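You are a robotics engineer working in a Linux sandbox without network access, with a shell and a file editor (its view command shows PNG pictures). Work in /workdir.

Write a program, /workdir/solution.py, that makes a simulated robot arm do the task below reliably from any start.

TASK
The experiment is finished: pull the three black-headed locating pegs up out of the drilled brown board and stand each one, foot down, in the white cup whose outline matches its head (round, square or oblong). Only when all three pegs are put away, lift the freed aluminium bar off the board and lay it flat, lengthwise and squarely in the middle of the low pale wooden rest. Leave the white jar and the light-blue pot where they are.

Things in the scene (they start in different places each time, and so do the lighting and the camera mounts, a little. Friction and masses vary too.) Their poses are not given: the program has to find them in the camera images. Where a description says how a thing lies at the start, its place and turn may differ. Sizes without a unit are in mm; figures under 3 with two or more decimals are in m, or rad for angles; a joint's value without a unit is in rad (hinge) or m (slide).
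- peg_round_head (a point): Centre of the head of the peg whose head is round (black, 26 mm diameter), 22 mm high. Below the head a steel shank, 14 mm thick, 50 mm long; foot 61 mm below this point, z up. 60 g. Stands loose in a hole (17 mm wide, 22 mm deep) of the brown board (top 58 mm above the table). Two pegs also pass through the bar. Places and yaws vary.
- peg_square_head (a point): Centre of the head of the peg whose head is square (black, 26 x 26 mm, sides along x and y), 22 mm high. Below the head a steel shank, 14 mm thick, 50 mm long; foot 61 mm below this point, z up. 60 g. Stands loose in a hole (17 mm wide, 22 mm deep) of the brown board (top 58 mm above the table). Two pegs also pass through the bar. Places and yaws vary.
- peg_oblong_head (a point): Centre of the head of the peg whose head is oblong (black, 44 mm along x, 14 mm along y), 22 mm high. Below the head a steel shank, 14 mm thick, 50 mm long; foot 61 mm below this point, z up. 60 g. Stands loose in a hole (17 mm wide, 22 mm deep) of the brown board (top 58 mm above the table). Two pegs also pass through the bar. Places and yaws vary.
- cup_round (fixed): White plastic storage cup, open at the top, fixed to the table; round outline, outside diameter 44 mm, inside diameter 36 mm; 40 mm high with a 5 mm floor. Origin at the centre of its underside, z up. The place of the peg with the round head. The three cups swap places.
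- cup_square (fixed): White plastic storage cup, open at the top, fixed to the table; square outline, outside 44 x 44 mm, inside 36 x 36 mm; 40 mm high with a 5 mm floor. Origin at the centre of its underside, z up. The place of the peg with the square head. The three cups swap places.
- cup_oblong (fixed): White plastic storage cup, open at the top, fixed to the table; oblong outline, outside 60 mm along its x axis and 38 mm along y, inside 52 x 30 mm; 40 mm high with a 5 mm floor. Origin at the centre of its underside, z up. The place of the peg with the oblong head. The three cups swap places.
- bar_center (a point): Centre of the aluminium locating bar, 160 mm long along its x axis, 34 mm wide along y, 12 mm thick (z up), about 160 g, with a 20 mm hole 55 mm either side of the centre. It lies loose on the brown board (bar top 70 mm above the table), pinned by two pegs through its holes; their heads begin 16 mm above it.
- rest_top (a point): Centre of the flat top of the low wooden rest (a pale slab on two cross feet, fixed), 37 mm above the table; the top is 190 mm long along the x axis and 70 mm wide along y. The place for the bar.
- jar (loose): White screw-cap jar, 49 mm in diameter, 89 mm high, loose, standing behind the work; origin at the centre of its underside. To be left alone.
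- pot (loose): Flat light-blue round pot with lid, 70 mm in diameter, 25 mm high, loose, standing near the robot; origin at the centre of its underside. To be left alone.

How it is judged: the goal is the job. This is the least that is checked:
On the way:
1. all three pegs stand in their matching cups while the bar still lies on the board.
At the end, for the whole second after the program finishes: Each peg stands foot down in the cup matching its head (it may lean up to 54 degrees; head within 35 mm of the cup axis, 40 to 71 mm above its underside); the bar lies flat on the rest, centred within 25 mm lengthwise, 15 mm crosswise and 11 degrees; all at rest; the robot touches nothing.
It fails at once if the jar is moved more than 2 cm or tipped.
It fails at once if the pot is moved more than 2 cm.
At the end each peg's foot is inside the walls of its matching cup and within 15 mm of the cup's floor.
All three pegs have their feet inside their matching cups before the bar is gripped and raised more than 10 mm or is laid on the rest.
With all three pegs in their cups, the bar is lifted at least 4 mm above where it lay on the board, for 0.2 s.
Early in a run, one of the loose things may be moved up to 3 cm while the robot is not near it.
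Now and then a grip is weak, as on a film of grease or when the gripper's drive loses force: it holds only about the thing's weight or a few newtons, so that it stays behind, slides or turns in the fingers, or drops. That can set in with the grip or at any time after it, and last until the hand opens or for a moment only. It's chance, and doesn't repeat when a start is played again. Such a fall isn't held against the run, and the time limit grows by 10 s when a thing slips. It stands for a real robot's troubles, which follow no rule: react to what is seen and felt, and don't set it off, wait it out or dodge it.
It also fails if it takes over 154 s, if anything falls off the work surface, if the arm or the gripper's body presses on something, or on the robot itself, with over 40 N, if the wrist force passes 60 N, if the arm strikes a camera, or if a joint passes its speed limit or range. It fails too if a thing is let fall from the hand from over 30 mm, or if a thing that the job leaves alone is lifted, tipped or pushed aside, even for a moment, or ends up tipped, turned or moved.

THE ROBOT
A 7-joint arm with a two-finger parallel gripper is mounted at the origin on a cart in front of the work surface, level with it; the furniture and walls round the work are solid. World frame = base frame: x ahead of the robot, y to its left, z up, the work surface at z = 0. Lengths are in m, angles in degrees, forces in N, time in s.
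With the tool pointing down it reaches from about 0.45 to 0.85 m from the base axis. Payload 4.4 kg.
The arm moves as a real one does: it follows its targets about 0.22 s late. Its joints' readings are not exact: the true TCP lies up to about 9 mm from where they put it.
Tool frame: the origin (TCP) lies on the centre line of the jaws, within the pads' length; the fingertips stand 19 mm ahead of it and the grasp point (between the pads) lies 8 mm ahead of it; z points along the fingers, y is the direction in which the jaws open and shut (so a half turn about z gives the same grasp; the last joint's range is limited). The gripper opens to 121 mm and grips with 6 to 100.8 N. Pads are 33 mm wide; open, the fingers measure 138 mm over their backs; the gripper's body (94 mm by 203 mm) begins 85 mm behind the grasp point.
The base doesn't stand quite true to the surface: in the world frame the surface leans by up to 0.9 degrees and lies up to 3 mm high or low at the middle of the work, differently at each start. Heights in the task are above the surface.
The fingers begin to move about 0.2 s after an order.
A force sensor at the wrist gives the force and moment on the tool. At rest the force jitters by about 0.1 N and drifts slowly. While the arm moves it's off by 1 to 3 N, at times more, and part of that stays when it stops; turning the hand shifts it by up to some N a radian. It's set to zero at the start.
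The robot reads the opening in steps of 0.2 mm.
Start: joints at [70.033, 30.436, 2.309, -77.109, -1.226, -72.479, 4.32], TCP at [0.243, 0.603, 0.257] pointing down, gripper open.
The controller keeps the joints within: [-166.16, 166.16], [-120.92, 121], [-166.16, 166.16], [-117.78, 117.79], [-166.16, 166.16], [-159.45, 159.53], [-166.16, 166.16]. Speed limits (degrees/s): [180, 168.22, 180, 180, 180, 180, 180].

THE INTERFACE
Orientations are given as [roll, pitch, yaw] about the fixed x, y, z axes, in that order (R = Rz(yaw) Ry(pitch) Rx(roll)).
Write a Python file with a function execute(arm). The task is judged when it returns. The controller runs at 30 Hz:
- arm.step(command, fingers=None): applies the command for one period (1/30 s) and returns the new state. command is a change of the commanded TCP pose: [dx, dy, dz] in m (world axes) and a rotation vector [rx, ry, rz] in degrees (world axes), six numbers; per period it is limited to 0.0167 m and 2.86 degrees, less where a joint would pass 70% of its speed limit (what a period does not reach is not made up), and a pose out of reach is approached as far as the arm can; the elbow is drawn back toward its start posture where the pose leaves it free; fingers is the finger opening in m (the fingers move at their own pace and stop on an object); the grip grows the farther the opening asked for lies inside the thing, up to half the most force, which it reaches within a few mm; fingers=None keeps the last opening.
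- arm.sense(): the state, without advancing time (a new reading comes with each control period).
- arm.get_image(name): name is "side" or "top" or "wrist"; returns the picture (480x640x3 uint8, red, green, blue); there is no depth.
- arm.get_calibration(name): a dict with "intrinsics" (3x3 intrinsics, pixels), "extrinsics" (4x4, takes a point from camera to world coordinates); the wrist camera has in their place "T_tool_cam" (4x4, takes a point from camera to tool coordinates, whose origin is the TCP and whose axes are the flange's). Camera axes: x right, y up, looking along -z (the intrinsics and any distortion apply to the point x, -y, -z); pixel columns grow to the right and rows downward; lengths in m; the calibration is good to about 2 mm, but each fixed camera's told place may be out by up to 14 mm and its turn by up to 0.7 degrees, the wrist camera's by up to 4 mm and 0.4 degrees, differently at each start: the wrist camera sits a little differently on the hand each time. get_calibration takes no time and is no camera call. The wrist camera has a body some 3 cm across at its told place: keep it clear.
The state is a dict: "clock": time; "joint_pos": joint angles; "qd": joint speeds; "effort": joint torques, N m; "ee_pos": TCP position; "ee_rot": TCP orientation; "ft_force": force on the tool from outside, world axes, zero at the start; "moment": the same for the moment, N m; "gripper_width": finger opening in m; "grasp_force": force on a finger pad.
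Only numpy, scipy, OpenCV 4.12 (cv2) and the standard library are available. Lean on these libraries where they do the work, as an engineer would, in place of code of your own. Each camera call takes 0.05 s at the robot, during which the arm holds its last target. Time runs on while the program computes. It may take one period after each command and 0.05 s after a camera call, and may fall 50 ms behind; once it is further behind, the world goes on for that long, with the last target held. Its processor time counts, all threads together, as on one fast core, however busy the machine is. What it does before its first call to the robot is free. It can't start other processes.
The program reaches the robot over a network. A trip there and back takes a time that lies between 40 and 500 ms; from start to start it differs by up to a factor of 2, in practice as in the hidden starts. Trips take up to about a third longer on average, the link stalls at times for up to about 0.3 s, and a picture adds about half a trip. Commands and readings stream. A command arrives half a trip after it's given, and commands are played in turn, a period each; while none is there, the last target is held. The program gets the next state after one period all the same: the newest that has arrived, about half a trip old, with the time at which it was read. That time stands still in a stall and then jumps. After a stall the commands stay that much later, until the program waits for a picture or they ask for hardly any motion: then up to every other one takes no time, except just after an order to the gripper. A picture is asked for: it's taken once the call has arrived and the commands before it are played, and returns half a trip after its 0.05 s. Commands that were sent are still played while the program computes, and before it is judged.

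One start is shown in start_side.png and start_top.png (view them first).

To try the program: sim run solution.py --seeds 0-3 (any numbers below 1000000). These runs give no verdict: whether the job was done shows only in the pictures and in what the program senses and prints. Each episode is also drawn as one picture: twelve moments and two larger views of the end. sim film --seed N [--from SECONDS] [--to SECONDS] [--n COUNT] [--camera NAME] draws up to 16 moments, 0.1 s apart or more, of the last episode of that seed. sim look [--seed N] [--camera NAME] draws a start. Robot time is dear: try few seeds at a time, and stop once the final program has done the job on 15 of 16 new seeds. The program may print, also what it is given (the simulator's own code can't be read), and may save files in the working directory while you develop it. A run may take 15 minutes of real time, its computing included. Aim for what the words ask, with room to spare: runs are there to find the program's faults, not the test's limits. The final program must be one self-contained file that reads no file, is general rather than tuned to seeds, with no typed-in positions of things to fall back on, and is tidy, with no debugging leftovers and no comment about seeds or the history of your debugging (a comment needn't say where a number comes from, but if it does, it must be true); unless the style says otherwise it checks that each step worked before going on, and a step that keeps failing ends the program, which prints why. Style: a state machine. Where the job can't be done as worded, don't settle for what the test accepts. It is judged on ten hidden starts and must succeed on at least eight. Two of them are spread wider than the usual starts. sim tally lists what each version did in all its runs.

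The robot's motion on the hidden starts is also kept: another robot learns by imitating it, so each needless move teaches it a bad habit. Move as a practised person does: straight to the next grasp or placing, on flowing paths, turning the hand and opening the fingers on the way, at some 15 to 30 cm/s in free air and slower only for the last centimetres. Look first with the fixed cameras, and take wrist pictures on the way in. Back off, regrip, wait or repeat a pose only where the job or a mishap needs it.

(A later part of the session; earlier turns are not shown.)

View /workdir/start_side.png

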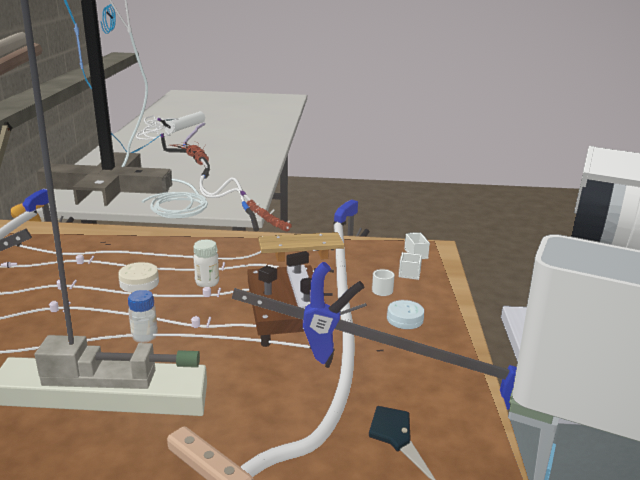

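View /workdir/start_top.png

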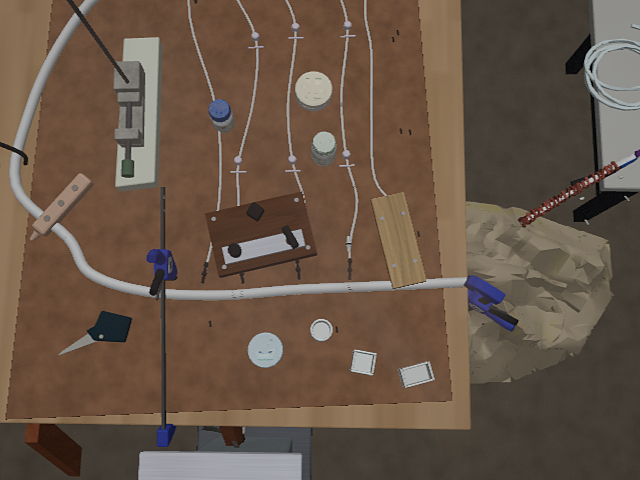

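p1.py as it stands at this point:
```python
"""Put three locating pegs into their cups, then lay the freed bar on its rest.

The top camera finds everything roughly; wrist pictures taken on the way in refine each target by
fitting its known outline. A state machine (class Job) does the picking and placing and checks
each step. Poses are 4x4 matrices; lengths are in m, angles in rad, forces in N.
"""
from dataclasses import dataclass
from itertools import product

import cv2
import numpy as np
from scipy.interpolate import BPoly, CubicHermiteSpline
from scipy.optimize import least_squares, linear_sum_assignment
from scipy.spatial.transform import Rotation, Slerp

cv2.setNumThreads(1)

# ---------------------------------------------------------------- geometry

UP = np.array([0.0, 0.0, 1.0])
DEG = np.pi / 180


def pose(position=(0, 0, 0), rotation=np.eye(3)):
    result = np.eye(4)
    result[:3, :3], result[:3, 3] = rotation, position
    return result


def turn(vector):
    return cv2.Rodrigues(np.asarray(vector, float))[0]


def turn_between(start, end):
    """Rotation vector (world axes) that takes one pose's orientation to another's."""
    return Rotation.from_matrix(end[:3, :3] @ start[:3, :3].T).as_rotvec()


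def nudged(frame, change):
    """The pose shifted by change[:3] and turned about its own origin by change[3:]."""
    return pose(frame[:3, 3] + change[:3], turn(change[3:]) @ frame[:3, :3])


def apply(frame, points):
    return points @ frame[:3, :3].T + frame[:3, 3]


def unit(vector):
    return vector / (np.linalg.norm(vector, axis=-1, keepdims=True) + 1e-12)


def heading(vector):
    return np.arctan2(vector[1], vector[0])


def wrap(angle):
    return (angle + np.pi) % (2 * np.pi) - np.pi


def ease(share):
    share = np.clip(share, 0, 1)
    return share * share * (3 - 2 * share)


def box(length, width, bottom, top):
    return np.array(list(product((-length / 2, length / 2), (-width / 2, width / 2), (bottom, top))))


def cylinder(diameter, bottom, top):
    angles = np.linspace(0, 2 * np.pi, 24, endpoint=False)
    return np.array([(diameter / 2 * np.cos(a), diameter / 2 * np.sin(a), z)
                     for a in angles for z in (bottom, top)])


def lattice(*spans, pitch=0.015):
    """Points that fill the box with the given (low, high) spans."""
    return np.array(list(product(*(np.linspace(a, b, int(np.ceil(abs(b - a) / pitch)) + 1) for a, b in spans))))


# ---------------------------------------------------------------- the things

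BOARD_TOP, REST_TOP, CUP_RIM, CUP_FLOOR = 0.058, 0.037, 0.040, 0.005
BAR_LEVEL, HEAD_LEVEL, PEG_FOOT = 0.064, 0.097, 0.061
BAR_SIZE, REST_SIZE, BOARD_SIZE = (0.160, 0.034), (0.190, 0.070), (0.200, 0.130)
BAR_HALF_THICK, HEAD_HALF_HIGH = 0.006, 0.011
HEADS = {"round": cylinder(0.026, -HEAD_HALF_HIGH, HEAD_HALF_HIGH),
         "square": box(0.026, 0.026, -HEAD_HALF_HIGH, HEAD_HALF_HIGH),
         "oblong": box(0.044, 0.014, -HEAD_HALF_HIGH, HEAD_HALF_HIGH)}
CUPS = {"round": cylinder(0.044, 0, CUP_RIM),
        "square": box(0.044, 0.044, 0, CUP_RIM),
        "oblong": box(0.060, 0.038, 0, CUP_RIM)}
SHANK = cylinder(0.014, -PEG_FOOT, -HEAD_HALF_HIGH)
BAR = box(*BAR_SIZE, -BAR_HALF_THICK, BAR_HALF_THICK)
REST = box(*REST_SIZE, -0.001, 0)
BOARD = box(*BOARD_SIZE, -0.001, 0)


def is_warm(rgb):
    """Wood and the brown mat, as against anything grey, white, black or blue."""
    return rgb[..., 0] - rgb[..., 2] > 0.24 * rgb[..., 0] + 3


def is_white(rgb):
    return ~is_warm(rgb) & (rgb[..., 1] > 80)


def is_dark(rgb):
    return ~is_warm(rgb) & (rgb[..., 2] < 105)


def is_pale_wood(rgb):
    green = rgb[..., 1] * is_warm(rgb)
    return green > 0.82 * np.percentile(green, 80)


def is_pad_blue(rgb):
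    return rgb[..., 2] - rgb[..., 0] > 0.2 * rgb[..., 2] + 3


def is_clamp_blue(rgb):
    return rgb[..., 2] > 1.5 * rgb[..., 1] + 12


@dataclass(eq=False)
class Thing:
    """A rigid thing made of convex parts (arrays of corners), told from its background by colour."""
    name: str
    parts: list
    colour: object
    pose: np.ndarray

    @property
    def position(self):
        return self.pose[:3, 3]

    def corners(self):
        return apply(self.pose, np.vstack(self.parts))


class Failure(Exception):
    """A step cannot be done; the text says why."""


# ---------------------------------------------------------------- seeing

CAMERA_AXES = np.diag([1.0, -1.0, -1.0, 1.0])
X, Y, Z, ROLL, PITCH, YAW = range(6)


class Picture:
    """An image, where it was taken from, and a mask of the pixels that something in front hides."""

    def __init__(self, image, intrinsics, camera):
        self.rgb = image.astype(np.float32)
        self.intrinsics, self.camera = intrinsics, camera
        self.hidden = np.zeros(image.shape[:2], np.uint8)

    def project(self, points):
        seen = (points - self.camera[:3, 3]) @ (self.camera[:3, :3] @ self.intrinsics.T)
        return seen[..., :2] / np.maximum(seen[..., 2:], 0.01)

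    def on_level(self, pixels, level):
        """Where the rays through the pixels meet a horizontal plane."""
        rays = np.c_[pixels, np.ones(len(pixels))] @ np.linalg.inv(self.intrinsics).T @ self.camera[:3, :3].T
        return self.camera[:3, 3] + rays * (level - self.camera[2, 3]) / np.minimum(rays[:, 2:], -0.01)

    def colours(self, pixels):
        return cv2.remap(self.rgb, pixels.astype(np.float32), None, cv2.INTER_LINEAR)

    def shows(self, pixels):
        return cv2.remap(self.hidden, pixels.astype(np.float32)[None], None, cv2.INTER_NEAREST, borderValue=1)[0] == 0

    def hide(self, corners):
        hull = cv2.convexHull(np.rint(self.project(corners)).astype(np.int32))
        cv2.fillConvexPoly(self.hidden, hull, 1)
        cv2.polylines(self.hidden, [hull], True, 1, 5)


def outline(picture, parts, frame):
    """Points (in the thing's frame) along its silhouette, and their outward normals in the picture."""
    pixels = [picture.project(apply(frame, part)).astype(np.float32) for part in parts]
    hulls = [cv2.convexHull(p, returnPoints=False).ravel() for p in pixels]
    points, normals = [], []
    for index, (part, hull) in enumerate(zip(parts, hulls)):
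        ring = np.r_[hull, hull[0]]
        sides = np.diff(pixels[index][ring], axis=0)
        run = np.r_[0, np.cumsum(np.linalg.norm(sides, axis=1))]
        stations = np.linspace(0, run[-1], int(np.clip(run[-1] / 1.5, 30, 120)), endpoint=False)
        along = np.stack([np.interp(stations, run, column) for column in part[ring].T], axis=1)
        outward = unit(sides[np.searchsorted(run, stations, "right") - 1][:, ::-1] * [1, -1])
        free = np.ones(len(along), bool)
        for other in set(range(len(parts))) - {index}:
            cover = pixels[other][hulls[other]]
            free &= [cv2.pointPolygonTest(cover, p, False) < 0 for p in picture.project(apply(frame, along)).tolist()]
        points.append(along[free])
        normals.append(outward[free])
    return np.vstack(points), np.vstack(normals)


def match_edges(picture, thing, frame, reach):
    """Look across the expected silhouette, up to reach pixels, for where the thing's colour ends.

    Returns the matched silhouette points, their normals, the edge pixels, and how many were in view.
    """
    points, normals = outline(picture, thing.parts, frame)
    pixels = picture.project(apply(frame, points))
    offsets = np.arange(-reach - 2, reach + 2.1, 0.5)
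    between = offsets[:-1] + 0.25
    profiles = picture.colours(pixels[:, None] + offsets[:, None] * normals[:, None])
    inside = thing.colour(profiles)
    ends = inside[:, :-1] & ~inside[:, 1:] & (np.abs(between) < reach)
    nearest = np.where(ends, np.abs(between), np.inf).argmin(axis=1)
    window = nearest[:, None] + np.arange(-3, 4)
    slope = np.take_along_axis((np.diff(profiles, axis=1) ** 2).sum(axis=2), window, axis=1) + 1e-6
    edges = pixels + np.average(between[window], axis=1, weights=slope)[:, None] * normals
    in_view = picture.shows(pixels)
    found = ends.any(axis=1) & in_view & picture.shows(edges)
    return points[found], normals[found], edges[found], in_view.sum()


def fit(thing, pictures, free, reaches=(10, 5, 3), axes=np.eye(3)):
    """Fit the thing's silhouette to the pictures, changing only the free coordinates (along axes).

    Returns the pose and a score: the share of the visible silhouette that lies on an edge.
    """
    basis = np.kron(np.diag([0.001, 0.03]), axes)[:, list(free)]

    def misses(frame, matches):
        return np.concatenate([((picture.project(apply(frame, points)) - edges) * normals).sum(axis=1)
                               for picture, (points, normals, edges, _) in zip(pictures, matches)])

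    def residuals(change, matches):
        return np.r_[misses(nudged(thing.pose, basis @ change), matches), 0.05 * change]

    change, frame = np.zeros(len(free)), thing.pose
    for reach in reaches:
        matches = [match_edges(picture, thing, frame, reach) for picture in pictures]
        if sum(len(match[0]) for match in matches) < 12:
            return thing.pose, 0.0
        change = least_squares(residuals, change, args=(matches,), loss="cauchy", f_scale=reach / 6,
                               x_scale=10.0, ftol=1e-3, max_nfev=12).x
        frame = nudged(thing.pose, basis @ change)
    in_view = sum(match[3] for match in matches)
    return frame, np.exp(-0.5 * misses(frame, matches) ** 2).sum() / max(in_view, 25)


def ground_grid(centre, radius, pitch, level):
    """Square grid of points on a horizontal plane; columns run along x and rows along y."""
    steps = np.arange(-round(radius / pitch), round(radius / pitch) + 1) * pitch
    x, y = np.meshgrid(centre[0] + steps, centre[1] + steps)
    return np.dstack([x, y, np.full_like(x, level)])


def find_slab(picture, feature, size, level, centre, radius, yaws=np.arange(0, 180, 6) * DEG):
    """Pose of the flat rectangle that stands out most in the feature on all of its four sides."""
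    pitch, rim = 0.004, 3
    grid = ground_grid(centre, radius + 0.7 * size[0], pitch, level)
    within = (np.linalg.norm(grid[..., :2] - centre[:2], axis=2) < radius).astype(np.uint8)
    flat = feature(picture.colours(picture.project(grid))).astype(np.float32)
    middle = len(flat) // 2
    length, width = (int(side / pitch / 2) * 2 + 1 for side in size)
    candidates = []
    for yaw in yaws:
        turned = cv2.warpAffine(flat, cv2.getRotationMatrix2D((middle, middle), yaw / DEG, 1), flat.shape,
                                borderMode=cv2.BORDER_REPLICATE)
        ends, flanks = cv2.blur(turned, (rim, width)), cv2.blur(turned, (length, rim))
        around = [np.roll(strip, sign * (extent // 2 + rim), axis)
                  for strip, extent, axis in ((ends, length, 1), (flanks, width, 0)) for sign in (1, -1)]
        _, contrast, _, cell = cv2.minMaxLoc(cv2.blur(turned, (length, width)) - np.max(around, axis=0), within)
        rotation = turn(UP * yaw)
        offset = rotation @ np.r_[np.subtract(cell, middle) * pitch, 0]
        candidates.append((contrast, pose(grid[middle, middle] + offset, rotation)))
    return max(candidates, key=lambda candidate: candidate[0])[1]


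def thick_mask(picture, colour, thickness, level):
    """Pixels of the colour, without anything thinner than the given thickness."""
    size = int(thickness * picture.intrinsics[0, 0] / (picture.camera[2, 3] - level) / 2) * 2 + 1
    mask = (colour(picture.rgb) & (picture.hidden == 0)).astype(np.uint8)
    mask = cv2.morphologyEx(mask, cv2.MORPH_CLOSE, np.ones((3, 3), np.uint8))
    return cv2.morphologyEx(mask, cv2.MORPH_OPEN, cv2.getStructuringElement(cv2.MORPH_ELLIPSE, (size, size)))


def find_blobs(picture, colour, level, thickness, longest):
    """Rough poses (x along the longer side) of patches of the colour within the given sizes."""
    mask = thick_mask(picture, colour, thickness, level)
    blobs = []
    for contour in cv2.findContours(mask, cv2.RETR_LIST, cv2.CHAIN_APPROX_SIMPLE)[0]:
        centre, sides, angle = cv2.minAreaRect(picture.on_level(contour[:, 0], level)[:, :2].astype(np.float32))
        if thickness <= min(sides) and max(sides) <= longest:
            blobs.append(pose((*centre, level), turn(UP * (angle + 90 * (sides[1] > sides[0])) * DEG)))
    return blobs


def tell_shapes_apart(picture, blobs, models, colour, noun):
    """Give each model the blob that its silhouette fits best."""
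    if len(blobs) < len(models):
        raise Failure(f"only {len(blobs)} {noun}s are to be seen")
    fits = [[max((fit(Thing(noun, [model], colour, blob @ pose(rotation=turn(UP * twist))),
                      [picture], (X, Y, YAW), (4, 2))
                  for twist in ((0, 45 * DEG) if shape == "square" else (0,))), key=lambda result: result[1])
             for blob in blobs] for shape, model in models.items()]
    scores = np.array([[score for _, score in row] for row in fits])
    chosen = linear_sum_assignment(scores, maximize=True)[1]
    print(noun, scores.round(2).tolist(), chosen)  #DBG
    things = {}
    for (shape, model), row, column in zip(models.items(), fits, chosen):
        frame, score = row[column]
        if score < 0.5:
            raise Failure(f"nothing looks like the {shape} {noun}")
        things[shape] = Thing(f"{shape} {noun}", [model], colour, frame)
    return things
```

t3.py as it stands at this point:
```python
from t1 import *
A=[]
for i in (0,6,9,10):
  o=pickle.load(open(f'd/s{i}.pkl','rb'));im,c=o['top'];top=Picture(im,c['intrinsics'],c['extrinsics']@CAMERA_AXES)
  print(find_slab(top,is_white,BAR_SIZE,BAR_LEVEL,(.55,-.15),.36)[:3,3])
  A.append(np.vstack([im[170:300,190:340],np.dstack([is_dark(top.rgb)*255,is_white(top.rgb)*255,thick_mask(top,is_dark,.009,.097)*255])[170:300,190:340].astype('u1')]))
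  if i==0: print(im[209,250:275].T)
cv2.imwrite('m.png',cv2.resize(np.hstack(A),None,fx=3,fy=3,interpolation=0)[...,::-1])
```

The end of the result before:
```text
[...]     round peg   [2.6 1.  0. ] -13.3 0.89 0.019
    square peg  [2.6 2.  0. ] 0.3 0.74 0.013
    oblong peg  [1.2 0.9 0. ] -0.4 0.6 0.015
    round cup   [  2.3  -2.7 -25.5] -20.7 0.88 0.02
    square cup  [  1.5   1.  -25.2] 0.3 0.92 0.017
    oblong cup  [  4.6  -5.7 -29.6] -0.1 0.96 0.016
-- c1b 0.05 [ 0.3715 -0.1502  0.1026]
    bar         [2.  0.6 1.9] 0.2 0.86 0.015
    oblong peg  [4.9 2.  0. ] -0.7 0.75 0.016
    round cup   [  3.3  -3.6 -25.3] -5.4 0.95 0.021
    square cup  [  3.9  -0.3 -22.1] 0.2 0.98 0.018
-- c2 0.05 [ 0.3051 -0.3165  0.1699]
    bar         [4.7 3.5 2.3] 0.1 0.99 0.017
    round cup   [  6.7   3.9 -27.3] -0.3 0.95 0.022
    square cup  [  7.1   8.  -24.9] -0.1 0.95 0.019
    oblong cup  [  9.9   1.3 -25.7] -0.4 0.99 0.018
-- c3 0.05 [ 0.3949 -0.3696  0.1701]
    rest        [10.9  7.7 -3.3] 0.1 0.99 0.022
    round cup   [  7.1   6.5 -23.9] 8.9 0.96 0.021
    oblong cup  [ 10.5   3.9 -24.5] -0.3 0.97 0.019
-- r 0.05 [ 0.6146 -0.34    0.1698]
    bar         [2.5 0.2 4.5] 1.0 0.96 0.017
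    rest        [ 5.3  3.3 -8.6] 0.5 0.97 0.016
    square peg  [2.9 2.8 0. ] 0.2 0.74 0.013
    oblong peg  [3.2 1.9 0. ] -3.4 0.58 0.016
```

```bash
cd /workdir; python3 - <<'E'
s=open('p1.py').read()
s=s.replace("REST = box(*REST_SIZE, -0.001, 0)","REST = box(*REST_SIZE, -0.001, 0)")
s=s.replace('''def is_white(rgb):
    return ~is_warm(rgb) &''','''def is_neutral(rgb):
    return ~is_warm(rgb)


def is_white(rgb):
    return is_neutral(rgb) &''').replace("return ~is_warm(rgb) & (rgb[..., 2] < 105)",'''return is_neutral(rgb) & (rgb[..., 2] < 105)


def peg_shade(rgb):
    """2 for a black head, 1 for a steel shank (or anything white), 0 for the rest."""
    return is_dark(rgb).astype(np.uint8) + is_neutral(rgb)''')
s=s.replace("ends = inside[:, :-1] & ~inside[:, 1:] &","ends = (inside[:, :-1] > inside[:, 1:]) &")
s=s.replace('''    return points @ frame[:3, :3].T + frame[:3, 3]''','''    """The points as placed by a pose, or by each of a stack of poses."""
    return points @ np.swapaxes(frame[..., :3, :3], -1, -2) + frame[..., None, :3, 3]''')
s=s.replace("blob @ pose(rotation=turn(UP * twist))","blob @ pose(-model.mean(axis=0), turn(UP * twist))")
s=s.replace('''        return cv2.remap(self.hidden, pixels.astype(np.float32)[None], None, cv2.INTER_NEAREST, borderValue=1)[0] == 0''','''        rows = pixels.astype(np.float32).reshape(-1, *pixels.shape[-2:])
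        return cv2.remap(self.hidden, rows, None, cv2.INTER_NEAREST, borderValue=1).reshape(pixels.shape[:-1]) == 0''')
s=s.replace("    print(noun, scores.round(2).tolist(), chosen)  #DBG\n","")
open('p1.py','w').write(s)
E
cat > p2.py <<'E'

# ---------------------------------------------------------------- the scene

class Scene:
    """Where the things are believed to be, and a map of how high everything stands."""

    MAP_RADIUS, MAP_PITCH = 0.5, 0.005

    def __init__(self, top):
        self.centre = top.on_level([top.intrinsics[:2, 2]], 0)[0]
        self.bar = Thing("bar", [BAR], is_neutral, find_slab(top, is_white, BAR_SIZE, BAR_LEVEL, self.centre, 0.3))
        self.rest = Thing("rest", [REST], is_pale_wood,
                          find_slab(top, lambda rgb: rgb[..., 1] * is_warm(rgb), REST_SIZE, REST_TOP, self.centre, 0.3))
        for thing in (self.bar, self.rest):
            thing.pose, score = fit(thing, [top], (X, Y, YAW), (5, 2))
            if score < 0.4:
                raise Failure(f"the {thing.name} is not to be seen")
        self.board = Thing("board", [BOARD], is_warm,
                           find_slab(top, lambda rgb: -rgb[..., 0] * is_warm(rgb), BOARD_SIZE, BOARD_TOP,
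                                     self.bar.position, 0.05, [heading(self.bar.pose[:, X])]))
        heads = [blob for blob in find_blobs(top, is_dark, HEAD_LEVEL, 0.009, 0.06) if span(blob, self.bar.pose) < 0.11]
        cups = [blob for blob in find_blobs(top, is_white, CUP_RIM / 2, 0.03, 0.075) if span(blob, pose()) < FAR_REACH]
        self.pegs = tell_shapes_apart(top, heads, HEADS, is_dark, "peg")
        self.cups = tell_shapes_apart(top, cups, CUPS, is_neutral, "cup")
        for peg in self.pegs.values():
            peg.parts.append(SHANK)
        self.things = [self.board, self.rest, self.bar, *self.cups.values(), *self.pegs.values()]
        self.clutter = self._map_clutter(top)

    def _map_clutter(self, top):
        """Heights of the tubes, pots, jars and clamps, judged from their colour and bulk."""
        def covers(mask, level):
            pixels = top.project(ground_grid(self.centre, self.MAP_RADIUS, self.MAP_PITCH, level))
            return cv2.remap(mask.astype(np.uint8), pixels.astype(np.float32), None, cv2.INTER_NEAREST)

        for thing in self.things:
            top.hide(thing.corners())
        tubes, bulky = thick_mask(top, is_white, 0.014, 0), thick_mask(top, is_white, 0.04, 0)
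        blue = thick_mask(top, is_clamp_blue, 0.006, 0) > 0
        labels = cv2.connectedComponents(cv2.dilate((blue | is_dark(top.rgb)).astype(np.uint8), None))[1]
        clamps = np.isin(labels, np.unique(labels[blue])) & (blue | is_dark(top.rgb))
        clamps &= cv2.dilate(blue.astype(np.uint8), np.ones((41, 41), np.uint8)) > 0
        clamps &= blue | (top.rgb[..., 0] < 45)
        layers = [(0.025, covers(tubes, 0.02)),
                  (0.095, covers(bulky, 0.01) & covers(bulky, 0.08)),
                  (0.15, covers(clamps, 0.13)),
                  (0.21, covers(clamps, 0.13) & covers(clamps, 0.19))]
        return np.max([height * cells for height, cells in layers], axis=0).astype(np.float32)

    def shift(self, offset):
        self.centre = self.centre + offset
        for thing in self.things:
            thing.pose = pose(offset) @ thing.pose

    def heights(self, without=None):
        """A function that gives the height of whatever stands under (or just beside) each point."""
        def cells(points):
            return np.rint((points[..., :2] - self.centre[:2] + self.MAP_RADIUS) / self.MAP_PITCH).astype(np.int32)

        def under(points):
            index = np.clip(cells(points), 0, len(grid) - 1)
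            return grid[index[..., 1], index[..., 0]]

        grid = self.clutter + np.float32(self.centre[2])
        solids = [apply(thing.pose, part) for thing in self.things if thing is not without for part in thing.parts]
        for corners in sorted(solids, key=lambda solid: solid[:, Z].max()):
            cv2.fillConvexPoly(grid, cv2.convexHull(cells(corners)), corners[:, Z].max())
        grid = cv2.dilate(grid, None)
        return under


def clearance(heights, frames, points):
    """Least height of the points above the scene, for a pose or for each of a stack of poses."""
    placed = apply(frames, points)
    return (placed[..., Z] - heights(placed)).min(axis=-1)


# ---------------------------------------------------------------- the robot

PERIOD = 1 / 30
PICTURE_AGE = 0.07
FAR_REACH, NEAR_REACH = 0.85, 0.43
FINGERTIP, WIDE_OPEN = 0.019, 0.12
FREE_SPEED, NEAR_SPEED, TOUCH_SPEED, ACCELERATION = 0.28, 0.09, 0.015, 0.7
TURN_RADIUS = 0.21  # a turn of the hand takes as long as its arc at this radius would
BUMP_FORCE, TOUCH_FORCE = 15.0, 3.0

LINKS = np.array([(0, 0, 0.287), (0, 0.0826, 0), (0, 0, 0.521), (0, -0.0704, 0),
                  (0, 0, 0.4), (0, -0.0504, 0), (0, 0, 0.3568)])
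JOINT_AXES = np.array([(0, 0, 1), (0, 1, 0), (0, 0, 1), (0, -1, 0), (0, 0, 1), (0, -1, 0), (0, 0, 1)], float)
JOINT_LIMITS = np.array([166, 120, 166, 117, 166, 159, 166]) * DEG

# Gripper body, the bracket on its back, the camera and the wrist, each with a margin round it.
HAND_BODY = np.vstack([lattice((-0.05, 0.05), (-0.107, 0.107), (-0.07, -0.07)),
                       lattice((-0.05, 0.05), (-0.107, 0.107), (-0.2, -0.1), pitch=0.05),
                       lattice((-0.09, -0.06), (-0.025, 0.025), (-0.115, -0.085), pitch=0.03),
                       lattice((0.06, 0.095), (-0.04, 0.0), (-0.21, -0.17), pitch=0.02),
                       lattice((-0.07, 0.07), (-0.14, 0.14), (-0.36, -0.36), pitch=0.05)])


def pads(opening):
    return [apply(pose((0, side * (opening / 2 + 0.0011), 0)), box(0.0305, 0.0029, -0.0393, 0.0158))
            for side in (1, -1)]


def fingers(opening):
    return [np.array([(x, side * (opening / 2 + share * thickness), z)
                      for x in (-0.0165, 0, 0.0165) for share in (0, 1)
                      for thickness, z in ((0.0085, FINGERTIP), (0.011, 0), (0.015, -0.03), (0.02, -0.06))])
            for side in (1, -1)]


def kinematics(joints):
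    """Pose of the tool and the arm's Jacobian."""
    frame, origins, axes = pose(), [], []
    for link, axis, angle in zip(LINKS, JOINT_AXES, joints):
        frame = frame @ pose(link, turn(axis * angle))
        origins.append(frame[:3, 3])
        axes.append(frame[:3, :3] @ axis)
    jacobian = np.hstack([np.cross(axes, frame[:3, 3] - origins), axes]).T
    return frame @ np.diag([-1.0, -1.0, 1.0, 1.0]), jacobian


def joints_after(joints, path):
    """Joint angles at the end of the path, or None if the arm cannot follow it.

    The elbow may seem to pass its limit a little, which the controller makes up for by swinging it.
    """
    limits = JOINT_LIMITS - np.array([8, 8, 8, -9, 8, 8, 8]) * DEG
    limits = np.maximum(limits, np.abs(joints) + 2 * DEG)
    for target in [*path[::4], path[-1], path[-1]]:
        frame, jacobian = kinematics(joints)
        error = difference(frame, target)
        jacobian[:, 2] = 0
        joints = joints + np.linalg.solve(jacobian.T @ jacobian + 1e-4 * np.eye(7), jacobian.T @ error)
        if np.any(np.abs(joints) > limits) or abs(joints[5]) < 12 * DEG or abs(joints[3]) < 20 * DEG:
            return None
    return joints if np.linalg.norm(error) < 0.005 else None


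def pointing_down(position, yaw):
    return pose(position, turn(UP * yaw) @ np.diag([1.0, -1.0, -1.0]))


class Bump(Exception):
    """The hand met something where the way should have been free."""


class Slip(Exception):
    """The fingers no longer hold what they held."""


class Robot:
    """Smooth guarded motion, the fingers and the cameras."""

    def __init__(self, arm):
        self.arm = arm
        self.state = arm.sense()
        self.target = self.tool
        self.speed = 0.0
        self.held_width = None
        calibration = arm.get_calibration("wrist")
        self.intrinsics, self.mount = calibration["intrinsics"], calibration["T_tool_cam"] @ CAMERA_AXES

    @property
    def tool(self):
        return pose(self.state["ee_pos"], Rotation.from_euler("xyz", self.state["ee_rot"], degrees=True).as_matrix())

    @property
    def joints(self):
        return self.state["joint_pos"] * DEG

    @property
    def opening(self):
        return self.state["gripper_width"]

    @property
    def force(self):
        return self.state["ft_force"]

    def fixed_picture(self, name):
        calibration = self.arm.get_calibration(name)
        return Picture(self.arm.get_image(name), calibration["intrinsics"], calibration["extrinsics"] @ CAMERA_AXES)

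    def calibrate_wrist_camera(self):
        """Correct the camera's place on the hand from where it sees the finger pads."""
        picture = self.wrist_view(self.arm.get_image("wrist"), pose(), [])
        frame, score = fit(Thing("pads", pads(self.opening), is_pad_blue, pose()), [picture], (X, Y, Z), (14, 8, 4, 2))
        dbg("pads", frame[:3, 3] * 1e3, score)  #DBG
        if score < 0.5:
            raise Failure("the wrist camera does not see the finger pads")
        self.mount = np.linalg.inv(frame) @ self.mount

    def wrist_view(self, image, tool, in_front):
        """A wrist picture in which the gripper's body and the given parts (tool frame) are masked."""
        picture = Picture(image, self.intrinsics, tool @ self.mount)
        for part in [box(0.042, 0.24, -0.09, -0.06), *in_front]:
            picture.hide(apply(tool, part))
        picture.hidden[picture.hidden[:, picture.hidden.shape[1] // 8].argmax():] = 1
        return picture

    def wrist_picture(self):
        """A picture taken without stopping, and the tool's pose at that moment."""
        before = self.arm.sense()
        image = self.arm.get_image("wrist")
        self.state = self.arm.sense()
        moment = self.state["clock"] - PICTURE_AGE
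        dbg("pic", before["clock"], self.state["clock"])  #DBG
        while self.state["clock"] < before["clock"] + PICTURE_AGE:
            self.step()
        track = CubicHermiteSpline(*([before[key], self.state[key]] for key in ("clock", "joint_pos", "qd")))
        tool = kinematics(track(max(moment, before["clock"])) * DEG)[0]
        PICS.append((self.state["clock"], image, tool, self.opening, self.mount))  #DBG
        return self.wrist_view(image, tool, fingers(self.opening)), tool

    def step(self, target=None, opening=None):
        change = np.zeros(6) if target is None else difference(self.target, target)
        self.state = self.arm.step(np.r_[change[:3], change[3:] / DEG], opening)
        self.target = nudged(self.target, change)
        LOG.append((self.state, self.target))  #DBG
        if self.held_width and self.opening < self.held_width - 0.004:
            self.held_width = None
            raise Slip

    def wait(self, seconds, until=lambda: False):
        self.speed = 0.0
        for _ in range(round(seconds / PERIOD)):
            if until():
                return True
            self.step()
        return until()

    def follow(self, path, speeds, end_speed=0.0, opening=None):
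        """Run along the poses, no faster at each than its speed, with bounded acceleration."""
        rotations = Rotation.from_matrix(path[:, :3, :3])
        lengths = 1e-6 + np.maximum(np.linalg.norm(np.diff(path[:, :3, 3], axis=0), axis=1),
                                    TURN_RADIUS * (rotations[1:] * rotations[:-1].inv()).magnitude())
        run = np.r_[0, np.cumsum(lengths)]
        caps = np.r_[self.speed, speeds[1:-1], end_speed]
        pace = np.sqrt((caps ** 2 + 2 * ACCELERATION * np.abs(run[:, None] - run)).min(axis=1)) + 1e-3
        times = np.r_[0, np.cumsum(2 * lengths / (pace[1:] + pace[:-1]))]
        ticks = np.linspace(0, times[-1], int(np.ceil(times[-1] / PERIOD)) + 1)[1:]
        positions = make_interp_spline(times, path[:, :3, 3], k=1)(ticks)
        calm = self.force
        for position, rotation in zip(positions, Slerp(times, rotations)(ticks).as_matrix()):
            self.step(pose(position, rotation), opening)
            opening = None
            if np.linalg.norm(self.force) > np.linalg.norm(calm) + BUMP_FORCE:
                raise Bump
        self.speed = end_speed

    def slide(self, offset, speed=NEAR_SPEED):
        path = np.array([pose(offset * share) @ self.target for share in np.linspace(0, 1, 12)])
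        self.follow(path, np.full(len(path), speed))

    def recoil(self, offset):
        """Take back the travel that the arm has not made yet, and give way by the offset."""
        change = difference(self.target, pose(offset) @ self.tool)
        count = 1 + int(max(np.linalg.norm(change[:3]) / 0.012, np.linalg.norm(change[3:]) / (2 * DEG)))
        for _ in range(count):
            self.step(nudged(self.target, change / count))
        self.speed = 0.0

    def touch_down(self, lowest):
        """Creep down until something bears the load; False if the TCP gets to the lowest height first."""
        recent = [self.force[Z]]
        for _ in range(round(2.5 / PERIOD)):
            self.step(pose(-UP * TOUCH_SPEED * PERIOD) @ self.target)
            if self.force[Z] > np.median(recent) + TOUCH_FORCE:
                self.step(pose(UP * (self.tool[Z, 3] - self.target[Z, 3])) @ self.target)
                return True
            if self.tool[Z, 3] < lowest:
                break
            recent.append(self.force[Z])
        return False

    def resync(self):
        """At rest, forget any commanded travel that the controller dropped."""
        error = difference(self.target, self.tool)
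        dbg("sync", error * 1e3)  #DBG
        if np.linalg.norm(error[:3]) > 0.002 or np.linalg.norm(error[3:]) > DEG:
            self.target = self.tool


# ---------------------------------------------------------------- planning

PATH_MARGIN = 0.012
FINGER_ROOM = 0.034


@dataclass
class Route:
    """Poses from start to goal with their speeds; the last straight stretch begins at index entry."""
    path: np.ndarray
    speeds: np.ndarray
    entry: int


def plan_route(heights, start, goal, points, loaded, lead_in=0.006):
    """Straight out of the start, along the lowest smooth arc that clears the scene, straight into the goal.

    A loaded hand leaves and arrives vertically, an empty one along its fingers.
    """
    def way_out(frame, gap):
        direction = UP if loaded else -frame[:3, Z]
        length = np.clip((gap - clearance(heights, frame, points)) / max(direction[Z], 0.5), 0.002, 0.08)
        return direction, frame[:3, 3] + direction * length

    (out, first), (back, last) = way_out(start, 0.006), way_out(goal, lead_in)
    shares, straight = np.linspace(0, 1, 48), 12
    turns = Rotation.from_rotvec(ease(shares)[:, None] * turn_between(start, goal)).as_matrix()
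    arc = np.tile(np.eye(4), (len(shares), 1, 1))
    arc[:, :3, :3] = turns @ start[:3, :3]
    everything = np.vstack([points, HAND_BODY])
    least = min(0.035, np.linalg.norm(last - first) / 4)
    climb = last[Z] - first[Z]
    for bulge in least + np.arange(0, 0.2, 0.015):
        controls = [first, first + out * (bulge + max(climb, 0)), last + back * (bulge + max(-climb, 0)), last]
        arc[:, :3, 3] = BPoly(np.array(controls)[:, None], [0, 1])(shares)
        gaps = clearance(heights, arc, everything)
        aside = [np.linalg.norm(arc[:, :2, 3] - end[:2], axis=1) for end in (first, last)]
        if np.all(gaps + 0.001 >= np.minimum(np.minimum(gaps[0] + aside[0] / 3, gaps[-1] + aside[1] / 3), PATH_MARGIN)):
            break
    leave = [pose(p, start[:3, :3]) for p in np.linspace(start[:3, 3], first, straight, endpoint=False)]
    arrive = [pose(p, goal[:3, :3]) for p in np.linspace(last, goal[:3, 3], straight + 1)[1:]]
    tangents = np.gradient(arc[:, :3, 3], axis=0)
    radii = np.linalg.norm(tangents, axis=1) / (np.linalg.norm(np.gradient(unit(tangents), axis=0), axis=1) + 1e-9)
    speeds = np.pad(np.clip(np.sqrt(1.5 * ACCELERATION * radii), NEAR_SPEED, FREE_SPEED), straight,
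                    constant_values=NEAR_SPEED)
    return Route(np.array([*leave, *arc, *arrive]), speeds, straight + len(arc) - 1)


@dataclass
class Grasp:
    """A tool pose in the thing's frame, the width between the pads there, and how awkward it is."""
    frame: np.ndarray
    width: float
    cost: float = 0.0


def tool_pose(position, jaw, along):
    return pose(position, np.column_stack([np.cross(jaw, along), jaw, along]))


def bar_grasps(bar):
    """Across the middle, with the fingertips 3 mm short of its underside."""
    along = -UP * np.sign(bar.pose[Z, Z])
    position = along * (BAR_HALF_THICK - 0.003 - FINGERTIP)
    return [Grasp(tool_pose(position, (0, side, 0), along), BAR_SIZE[1]) for side in (1, -1)]


def peg_grasps(peg, shape, heights):
    """By the head: from above if the peg stands, slanting towards its foot if it has fallen."""
    rotation = peg.pose[:3, :3]
    down = rotation.T @ -UP
    angles = heading(down) + np.arange(0, 360, 30) * DEG if shape == "round" else np.arange(4) * np.pi / 2
    grasps = []
    for jaw in np.c_[np.cos(angles), np.sin(angles), np.zeros(len(angles))]:
        if abs(jaw @ down) > 0.45:
            continue
        width = np.ptp(HEADS[shape] @ jaw)
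        plumb = unit(down - jaw * (jaw @ down))
        to_foot = np.arctan2(np.cross(plumb, -UP) @ jaw, plumb @ -UP)
        for slant in {np.clip(to_foot, -most, most) for most in np.array([2, 15, 25, 35, 45]) * DEG}:
            along = turn(jaw * slant) @ plumb
            askew = abs(to_foot - slant)
            frame = tool_pose(UP * (0.002 + 0.007 * np.sin(askew)), jaw, along)
            tips = np.vstack(fingers(width) + fingers(width + FINGER_ROOM))
            lift = max(0.0, 0.003 - clearance(heights, peg.pose @ frame, tips))
            frame = pose(-down * lift) @ frame
            overlap = (apply(frame, tips) @ down).max() - (HEADS[shape] @ down).min()
            if overlap > 0.008:
                grasps.append(Grasp(frame, width, 4 * askew ** 2 + 3 * abs(jaw @ down) + 2.0 * (width > 0.03)))
    return grasps


def bar_places(rest, grasp):
    """Poses of the bar in the frame of the rest, each with a cost."""
    flip = turn((np.pi * (grasp.frame[Z, Z] > 0), 0, 0))
    return [(pose(UP * BAR_HALF_THICK, turn(UP * yaw) @ flip), 0.0) for yaw in (0, np.pi)]


def peg_places(cup, grasp):
    """Poses of a peg in the frame of its cup, each with a cost.

    It is set down upright, unless the cup is very near the robot or the hand would have to lie too flat.
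    """
    hand = -grasp.frame[:3, Z]
    lean = np.clip(np.arccos(min(hand[Z], 1)) - 55 * DEG, 0, 15 * DEG)
    outward = cup.pose[:3, :3].T @ unit(cup.position * (1, 1, 0))
    spare_elbow = turn(np.cross(UP, outward) * max(0, NEAR_REACH - span(cup.pose, pose())) / LINKS[-1, Z] * (lean == 0))
    pivot = (CUP_RIM - CUP_FLOOR) / 2
    places = []
    for yaw in np.arange(0, 360, 15) * DEG:
        rotation = spare_elbow @ turn(UP * yaw) @ turn(unit(np.cross(hand, UP)) * lean)
        frame = pose(UP * (CUP_FLOOR + pivot), rotation) @ pose(UP * (PEG_FOOT - pivot))
        places.append((frame, 4 * abs(rotation[Y, Z]) * (cup.name == "oblong cup")))
    return places


def plan_transfer(robot, scene, thing, home, grasps, places):
    """The grasp and the pose at home that need the least turning and keep the hand clear and the home in view."""
    heights = scene.heights(without=thing)
    back = unit((thing.position - home.position) * (1, 1, 0)) * 0.055 + UP * 0.06
    blank = np.zeros((480, 640, 1), np.uint8)
    options = []
    for grasp in grasps:
        pick = thing.pose @ grasp.frame
        cost = grasp.cost + np.linalg.norm(turn_between(robot.target, pick)) / 2
        cost += crowding(heights, pick)
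        frames, costs = (np.array(column) for column in zip(*places(home, grasp)))
        puts = home.pose @ frames @ grasp.frame
        costs += cost + crowding(heights, puts) + Rotation.from_matrix(puts[:, :3, :3] @ pick[:3, :3].T).magnitude()
        load = [apply(np.linalg.inv(grasp.frame), part) for part in thing.parts]
        view = robot.wrist_view(blank, pose(), fingers(grasp.width) + load)
        seen = view.shows(view.project(apply(np.linalg.inv(pose(back) @ puts), home.corners()))).mean(axis=1)
        costs += 4 * (1 - seen) * (home is not scene.rest)
        options += [(total, grasp, frame) for total, frame in zip(costs, frames)]
    at_pick = {}
    for total, grasp, frame in sorted(options, key=lambda option: option[0]):
        pick, put = thing.pose @ grasp.frame, home.pose @ frame @ grasp.frame
        tips = np.vstack(fingers(grasp.width))
        if id(grasp) not in at_pick:
            at_pick[id(grasp)] = joints_after(robot.joints, plan_route(heights, robot.tool, pick, tips, False).path)
        joints = at_pick[id(grasp)]
        if joints is not None and joints_after(joints, plan_route(heights, pick, put, tips, True).path) is not None:
            dbg("plan", thing.name, total, grasp.width, heading(pick[:, 0]) / DEG, heading(put[:, 0]) / DEG, np.arccos(-pick[2, 2]) / DEG, np.arccos(-put[2, 2]) / DEG, crowding(heights, pick), crowding(heights, put))  #DBG
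            return grasp, frame
    raise Failure(f"the {thing.name} lies where the hand cannot take it to the {home.name}")


def crowding(heights, frames):
    """Cost of the hand's body reaching into what stands around, for a pose or a stack of poses."""
    placed = apply(frames, HAND_BODY)
    return 1.5 * np.sqrt((placed[..., Z] < heights(placed)).sum(axis=-1))

E
cat > p3.py <<'E'

# ---------------------------------------------------------------- the job

MOST_TRIES = 5


class Job:
    """The state machine: each state is a method that does one step, checks it and returns the next state."""

    def __init__(self, arm):
        self.robot = Robot(arm)
        self.scene = None
        self.waiting = []  # shapes of the pegs not yet begun
        self.shape = self.thing = self.home = None  # the present errand; shape is None for the bar
        self.grasp = self.place = self.in_hand = None
        self.tries = 0

    def run(self):
        state = self.survey
        while state:
            dbg("==", state.__name__, self.robot.state["clock"])  #DBG
            try:
                state = state()
            except Slip:
                print(f"The {self.thing.name} slipped out of the fingers.")
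                state = self.search
            except Bump:
                print(f"The hand met something in state {state.__name__}.")
                state = self.give_way

    def survey(self):
        """Find everything from above, and the wrist camera's true place on the hand."""
        self.robot.calibrate_wrist_camera()
        self.scene = Scene(self.robot.fixed_picture("top"))
        self.waiting = list(self.scene.pegs)
        return self.fly_in

    def fly_in(self):
        """Cross the clutter towards the board, and tie the top camera's findings to the arm with a wrist picture."""
        robot, scene = self.robot, self.scene
        start = robot.target
        way = unit((scene.bar.position - start[:3, 3]) * (1, 1, 0))
        end = np.r_[(scene.bar.position - way * 0.13)[:2], scene.clutter.max() + FINGERTIP + 0.03]
        change = difference(start, pointing_down(end, heading(way) + 20 * DEG))
        path = np.array([nudged(start, change * share) for share in np.linspace(0, 1, 60)])
        robot.follow(path, np.full(len(path), FREE_SPEED), 1.5 * NEAR_SPEED, opening=0.026 + FINGER_ROOM)
        picture, _ = robot.wrist_picture()
        rough = find_slab(picture, is_white, BAR_SIZE, BAR_LEVEL, scene.bar.position, 0.06,
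                          [heading(scene.bar.pose[:, X])])
        scene.shift(rough[:3, 3] - scene.bar.position)
        for peg in scene.pegs.values():
            picture.hide(apply(peg.pose, peg.parts[0]))
        frame, score = fit(scene.bar, [picture], (X, Y, Z, YAW), (6, 3, 2))
        dbg("bar", frame[:3, 3], score)  #DBG
        if score < 0.5:
            raise Failure("the wrist camera does not find the bar where the top camera saw it")
        scene.shift(frame[:3, 3] - scene.bar.position)
        return self.choose

    def choose(self):
        """Take the peg nearest the cups next, so that none is carried past another; the bar comes last."""
        scene = self.scene
        self.tries = 0
        if self.waiting:
            self.shape = min(self.waiting, key=lambda shape: sum(span(scene.pegs[shape].pose, cup.pose)
                                                                 for cup in scene.cups.values()))
            self.waiting.remove(self.shape)
            self.thing, self.home = scene.pegs[self.shape], scene.cups[self.shape]
        elif self.thing is not scene.bar:
            self.shape, self.thing, self.home = None, scene.bar, scene.rest
        else:
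            return self.withdraw
        return self.reach

    def reach(self):
        """Bring the open fingers round the thing, correcting the aim from a picture taken on the way in."""
        robot, scene, thing = self.robot, self.scene, self.thing
        self.tries += 1
        if self.tries > MOST_TRIES:
            raise Failure(f"the {thing.name} is still not on the {self.home.name} after {MOST_TRIES} tries")
        if self.shape:
            grasps, places = peg_grasps(thing, self.shape, scene.heights(without=thing)), peg_places
        else:
            grasps, places = bar_grasps(thing), bar_places
        self.grasp, self.place = plan_transfer(robot, scene, thing, self.home, grasps, places)
        opening = self.grasp.width + FINGER_ROOM
        jaws = np.vstack(fingers(0) + fingers(opening / 2) + fingers(opening))
        route = plan_route(scene.heights(), robot.target, thing.pose @ self.grasp.frame, jaws, False, lead_in=0.022)
        robot.follow(route.path[:route.entry + 1], route.speeds[:route.entry + 1], NEAR_SPEED, opening)
        picture, _ = robot.wrist_picture()
        frame, score = fit(self.seen_part(), [picture], (X, Y, YAW), (12, 6, 3, 2))
        dbg("aim", difference(thing.pose, frame) * 1e3, score, thing.position)  #DBG
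        NOTE.append(("aim", len(PICS) - 1, copy.deepcopy(self.seen_part()), frame, copy.deepcopy(scene)))  #DBG
        if score < 0.45:
            return self.search
        thing.pose = pose(frame[:3, 3], thing.pose[:3, :3]) if self.shape == "round" else frame
        self.finish_route(route, route.entry, thing.pose @ self.grasp.frame)
        return self.grip

    def grip(self):
        """Close the fingers and check that they stopped at the thing's width."""
        robot, width = self.robot, self.grasp.width
        robot.step(opening=width - 0.008)
        firm = robot.wait(1.5, lambda: robot.state["grasp_force"] > 25 and robot.opening < width + 0.002)
        dbg("grip", firm, robot.opening, robot.state["grasp_force"], robot.force)  #DBG
        if not firm or robot.opening < width - 0.003:
            print(f"No firm hold on the {self.thing.name}.")
            return self.search
        robot.held_width = robot.opening
        robot.resync()
        self.in_hand = np.linalg.inv(robot.tool) @ self.thing.pose
        dbg("inhand", self.in_hand[:3, 3] * 1e3)  #DBG
        self.in_hand[Y, 3] = 0
        return self.carry

    def carry(self):
        """Lift the thing clear and take it to just above its home, which is measured on the way in."""
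        robot, thing, home = self.robot, self.thing, self.home
        load = [apply(self.in_hand, part) for part in thing.parts]
        points = np.vstack(fingers(robot.opening) + [apply(self.in_hand, lattice(*zip(part.min(0), part.max(0))))
                                                     for part in thing.parts])
        route = plan_route(self.scene.heights(without=thing), robot.target, self.put_pose(0.005), points, True, 0.01)
        far = [index for index, frame in enumerate(route.path) if span(frame, route.path[-1]) > 0.03]
        look = max(far, default=route.entry)
        robot.follow(route.path[:look + 1], route.speeds[:look + 1], NEAR_SPEED)
        picture, tool = robot.wrist_picture()
        for part in load:
            picture.hide(apply(tool, part))
        frame, score = fit(home, [picture], (X, Y, Z, YAW), (16, 8, 4, 2))
        dbg("home", difference(home.pose, frame) * 1e3, score, frame[:3, 3])  #DBG
        NOTE.append(("home", len(PICS) - 1, copy.deepcopy(home), frame, copy.deepcopy(self.scene), thing.name, self.in_hand.copy()))  #DBG
        if score < 0.5:
            raise Failure("home")
        home.pose = pose(frame[:3, 3], home.pose[:3, :3]) if self.shape else frame
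        self.finish_route(route, look, self.put_pose(0.005), TOUCH_SPEED)
        return self.set_down

    def set_down(self):
        robot = self.robot
        level = self.put_pose(0)[Z, 3]
        touched = robot.touch_down(level - 0.01)
        dbg("touch", touched, (robot.tool[:3, 3] - self.put_pose(0)[:3, 3]) * 1e3, robot.force)  #DBG
        return self.release

    def release(self):
        robot = self.robot
        robot.held_width = None
        width = robot.opening
        robot.step(opening=width + FINGER_ROOM)
        robot.wait(1.5, lambda: robot.opening > width + 0.008)
        self.thing.pose = robot.tool @ self.in_hand
        picture, _ = robot.wrist_picture()
        frame, score = fit(self.seen_part(), [picture], (X, Y, YAW), (12, 6, 3))
        dbg("left", difference(self.thing.pose, frame) * 1e3, score)  #DBG
        NOTE.append(("left", len(PICS) - 1, copy.deepcopy(self.seen_part()), frame, copy.deepcopy(self.scene)))  #DBG
        robot.resync()
        return self.choose

    def withdraw(self):
        self.robot.slide(UP * 0.06, FREE_SPEED)
        print("Done: the pegs stand in their cups and the bar lies on the rest.")

    def search(self):
        self.robot.wait(1)
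        self.robot.wrist_picture()
        raise Failure("search")

    def give_way(self):
        self.robot.recoil(UP * 0.002)
        raise Failure("bump")

    def seen_part(self):
        """The thing as the wrist camera can fit it: of a standing peg, only the head."""
        thing = self.thing
        return replace(thing, parts=thing.parts[:1])

    def put_pose(self, gap):
        return pose(UP * gap) @ self.home.pose @ self.place @ np.linalg.inv(self.in_hand)

    def finish_route(self, route, index, goal, end_speed=0.0):
        """Go on along the route from the index, bending it smoothly to a corrected goal."""
        change = difference(route.path[-1], goal)
        rest = route.path[index:]
        shares = ease(np.arange(len(rest)) / max(route.entry - index, 6))
        self.robot.follow(np.array([nudged(frame, change * share) for frame, share in zip(rest, shares)]),
                          route.speeds[index:], end_speed)


def execute(arm):
    try:
        Job(arm).run()
    except Failure as failure:
        print(f"Stopped: {failure}.")
    finally:  #DBG
        dump()  #DBG
import copy, pickle, time  #DBG
LOG, PICS, NOTE, TXT = [], [], [], []  #DBG
def dbg(*a): TXT.append(" ".join(x if isinstance(x, str) else np.array2string(np.asarray(x), precision=3, suppress_small=True, max_line_width=200) for x in a))  #DBG
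def flat(o): return (o.name, o.parts, o.colour.__name__, o.pose) if isinstance(o, Thing) else [flat(t) for t in o.things] if isinstance(o, Scene) else o  #DBG
def dump(): n = "d/run_%d.pkl" % (time.time() * 1e3 % 1e9); pickle.dump((LOG, PICS, [[flat(x) for x in n] for n in NOTE], TXT), open(n, "wb")); print("DUMP", n)  #DBG
E
python3 - <<'E'
s=open('p1.py').read()
s=s.replace("import dataclass","import dataclass, replace").replace("CubicHermiteSpline\n","CubicHermiteSpline, make_interp_spline\n",1)
s=s.replace('''def apply(''','''def difference(start, end):
    """The change that nudges one pose into another."""
    return np.r_[end[:3, 3] - start[:3, 3], turn_between(start, end)]


def span(first, second):
    """Horizontal distance between two poses."""
    return np.linalg.norm(first[:2, 3] - second[:2, 3])


def apply(''')
open('dev.py','w').write(s+open('p2.py').read()+open('p3.py').read())
E
cat > go.sh <<'E'
#!/bin/bash
# usage: go.sh program seeds
sim run $1 --seeds $2 > out.txt; python3 - <<'P'
import re,os
for l in open('out.txt'):
    m=re.match(r'seed (\d+):',l)
    if m:s=m[1]
    if 'DUMP' in l: os.rename(l.split()[1],f'd/r{s}.pkl')
    else: print(l.rstrip().replace('(forces smoothed over 0.04 s; joint_speed as a share of its limit)',''))
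P
E
chmod +x go.sh
cat > show.py <<'E'
import sys,dev
from dev import *
np.set_printoptions(suppress=True,precision=1,linewidth=170)
K=pickle.load(open('d/s0.pkl','rb'))['wrist'][1]['intrinsics']
def load(s): return pickle.load(open(f'd/r{s}.pkl','rb'))
def th(t): return Thing(t[0],t[1],getattr(dev,t[2]),t[3])
def mk(p):
    r=Robot.__new__(Robot);r.intrinsics=K;r.mount=p[4];return r.wrist_view(p[1],p[2],fingers(p[3]))
def draw(pic,things,z=3,crop=None):
    im=cv2.resize((pic.rgb*(1-.25*pic.hidden[...,None])).astype('u1'),None,fx=z,fy=z,interpolation=cv2.INTER_CUBIC)
    for t in things:
        for u in pic.project(apply(t.pose,outline(pic,t.parts,t.pose)[0])): cv2.circle(im,tuple(np.rint((u+.5)*z-.5).astype(int).tolist()),z//2,(0,255,0),-1)
    if crop: im=im[crop[0]*z:crop[1]*z,crop[2]*z:crop[3]*z]
    return im[...,::-1]
def tile(A,n,f='m.png'):
    A=A+[A[0]*0]*(-len(A)%n);cv2.imwrite(f,np.vstack([np.hstack(A[i:i+n]) for i in range(0,len(A),n)]))
if __name__=='__main__':
    L,P,N,T=load(sys.argv[1])
    if len(sys.argv)>2:
        for s,t in L:
            if float(sys.argv[2])<s['clock']<float(sys.argv[3]):print('%.2f'%s['clock'],t[:3,3]*1e3,s['ee_pos']*1e3,s['ft_force'],'%.1f %.1f'%(s['gripper_width']*1e3,s['grasp_force']),s['joint_pos'][[2,3,6]])
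    else:
        print('\n'.join(T));tile([draw(mk(P[n[1]]),[replace(th(n[2]),pose=n[3])],2,(130,330,190,500)) for n in N],3)
E
cat > t5.py <<'E'
from show import *
class Arm:
    def __init__(s,o):s.o=o
    def sense(s):return s.o['s']
    def get_image(s,n):return s.o[n][0]
    def get_calibration(s,n):return s.o[n][1]
if __name__=='__main__':
  A=[]
  for i in (0,1,7,9):
    j=Job(Arm(pickle.load(open(f'd/s{i}.pkl','rb'))));t=time.time();j.survey();print(time.time()-t);sc=j.scene
    g=sc.heights()(ground_grid(sc.centre,.45,.002,0));A.append(cv2.applyColorMap((g/.21*255).astype('u1').T[::-1,::-1],cv2.COLORMAP_TURBO))
    for k,p in sc.pegs.items():
        t=time.time();plan_transfer(j.robot,sc,p,sc.cups[k],peg_grasps(p,k,sc.heights(p)),peg_places);print(TXT[-1],time.time()-t)
  A.append(cv2.resize(draw(j.robot.wrist_view(j.robot.arm.get_image('wrist'),pose(),fingers(.121)),[],1),A[0].shape[:2]))
  tile(A,3)
E
python3 t5.py
```

View /workdir/m.png

```text
0.40424489974975586
plan round peg 1.353 0.026 89.299 103.713 0. 0. 0. 0. 0.1469254493713379
plan square peg 0.442 0.026 113.901 111.482 0. 0. 0. 0. 0.03341054916381836
plan oblong peg 1.236 0.014 -53.126 -63.327 0. 0. 0. 0. 0.05487704277038574
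0.37949681282043457
plan round peg 1.168 0.026 -59.509 -62.631 0. 0. 0. 0. 0.09720969200134277
plan square peg 1.573 0.026 -110.981 -111.605 0. 0. 0. 0. 0.07947349548339844
plan oblong peg 0.929 0.014 143.307 136.654 0. 2.176 0. 0. 0.030766010284423828
0.33094334602355957
plan round peg 0.827 0.026 123.654 118.361 0. 0. 0. 0. 0.06357502937316895
plan square peg 1.242 0.026 -5.898 -40.099 0. 0. 0. 0. 0.036163330078125
plan oblong peg 1.901 0.014 13.469 -68.146 0. 0. 0. 0. 0.03944087028503418
0.3743126392364502
plan round peg 1.048 0.026 120.026 119.365 0. 0. 0. 0. 0.11782979965209961
plan square peg 1.371 0.026 -82.71 -85.87 0. 0. 0. 0. 0.03406524658203125
plan oblong peg 2.205 0.014 -25.934 -105.25 0. 0. 0. 0. 0.03702092170715332
```

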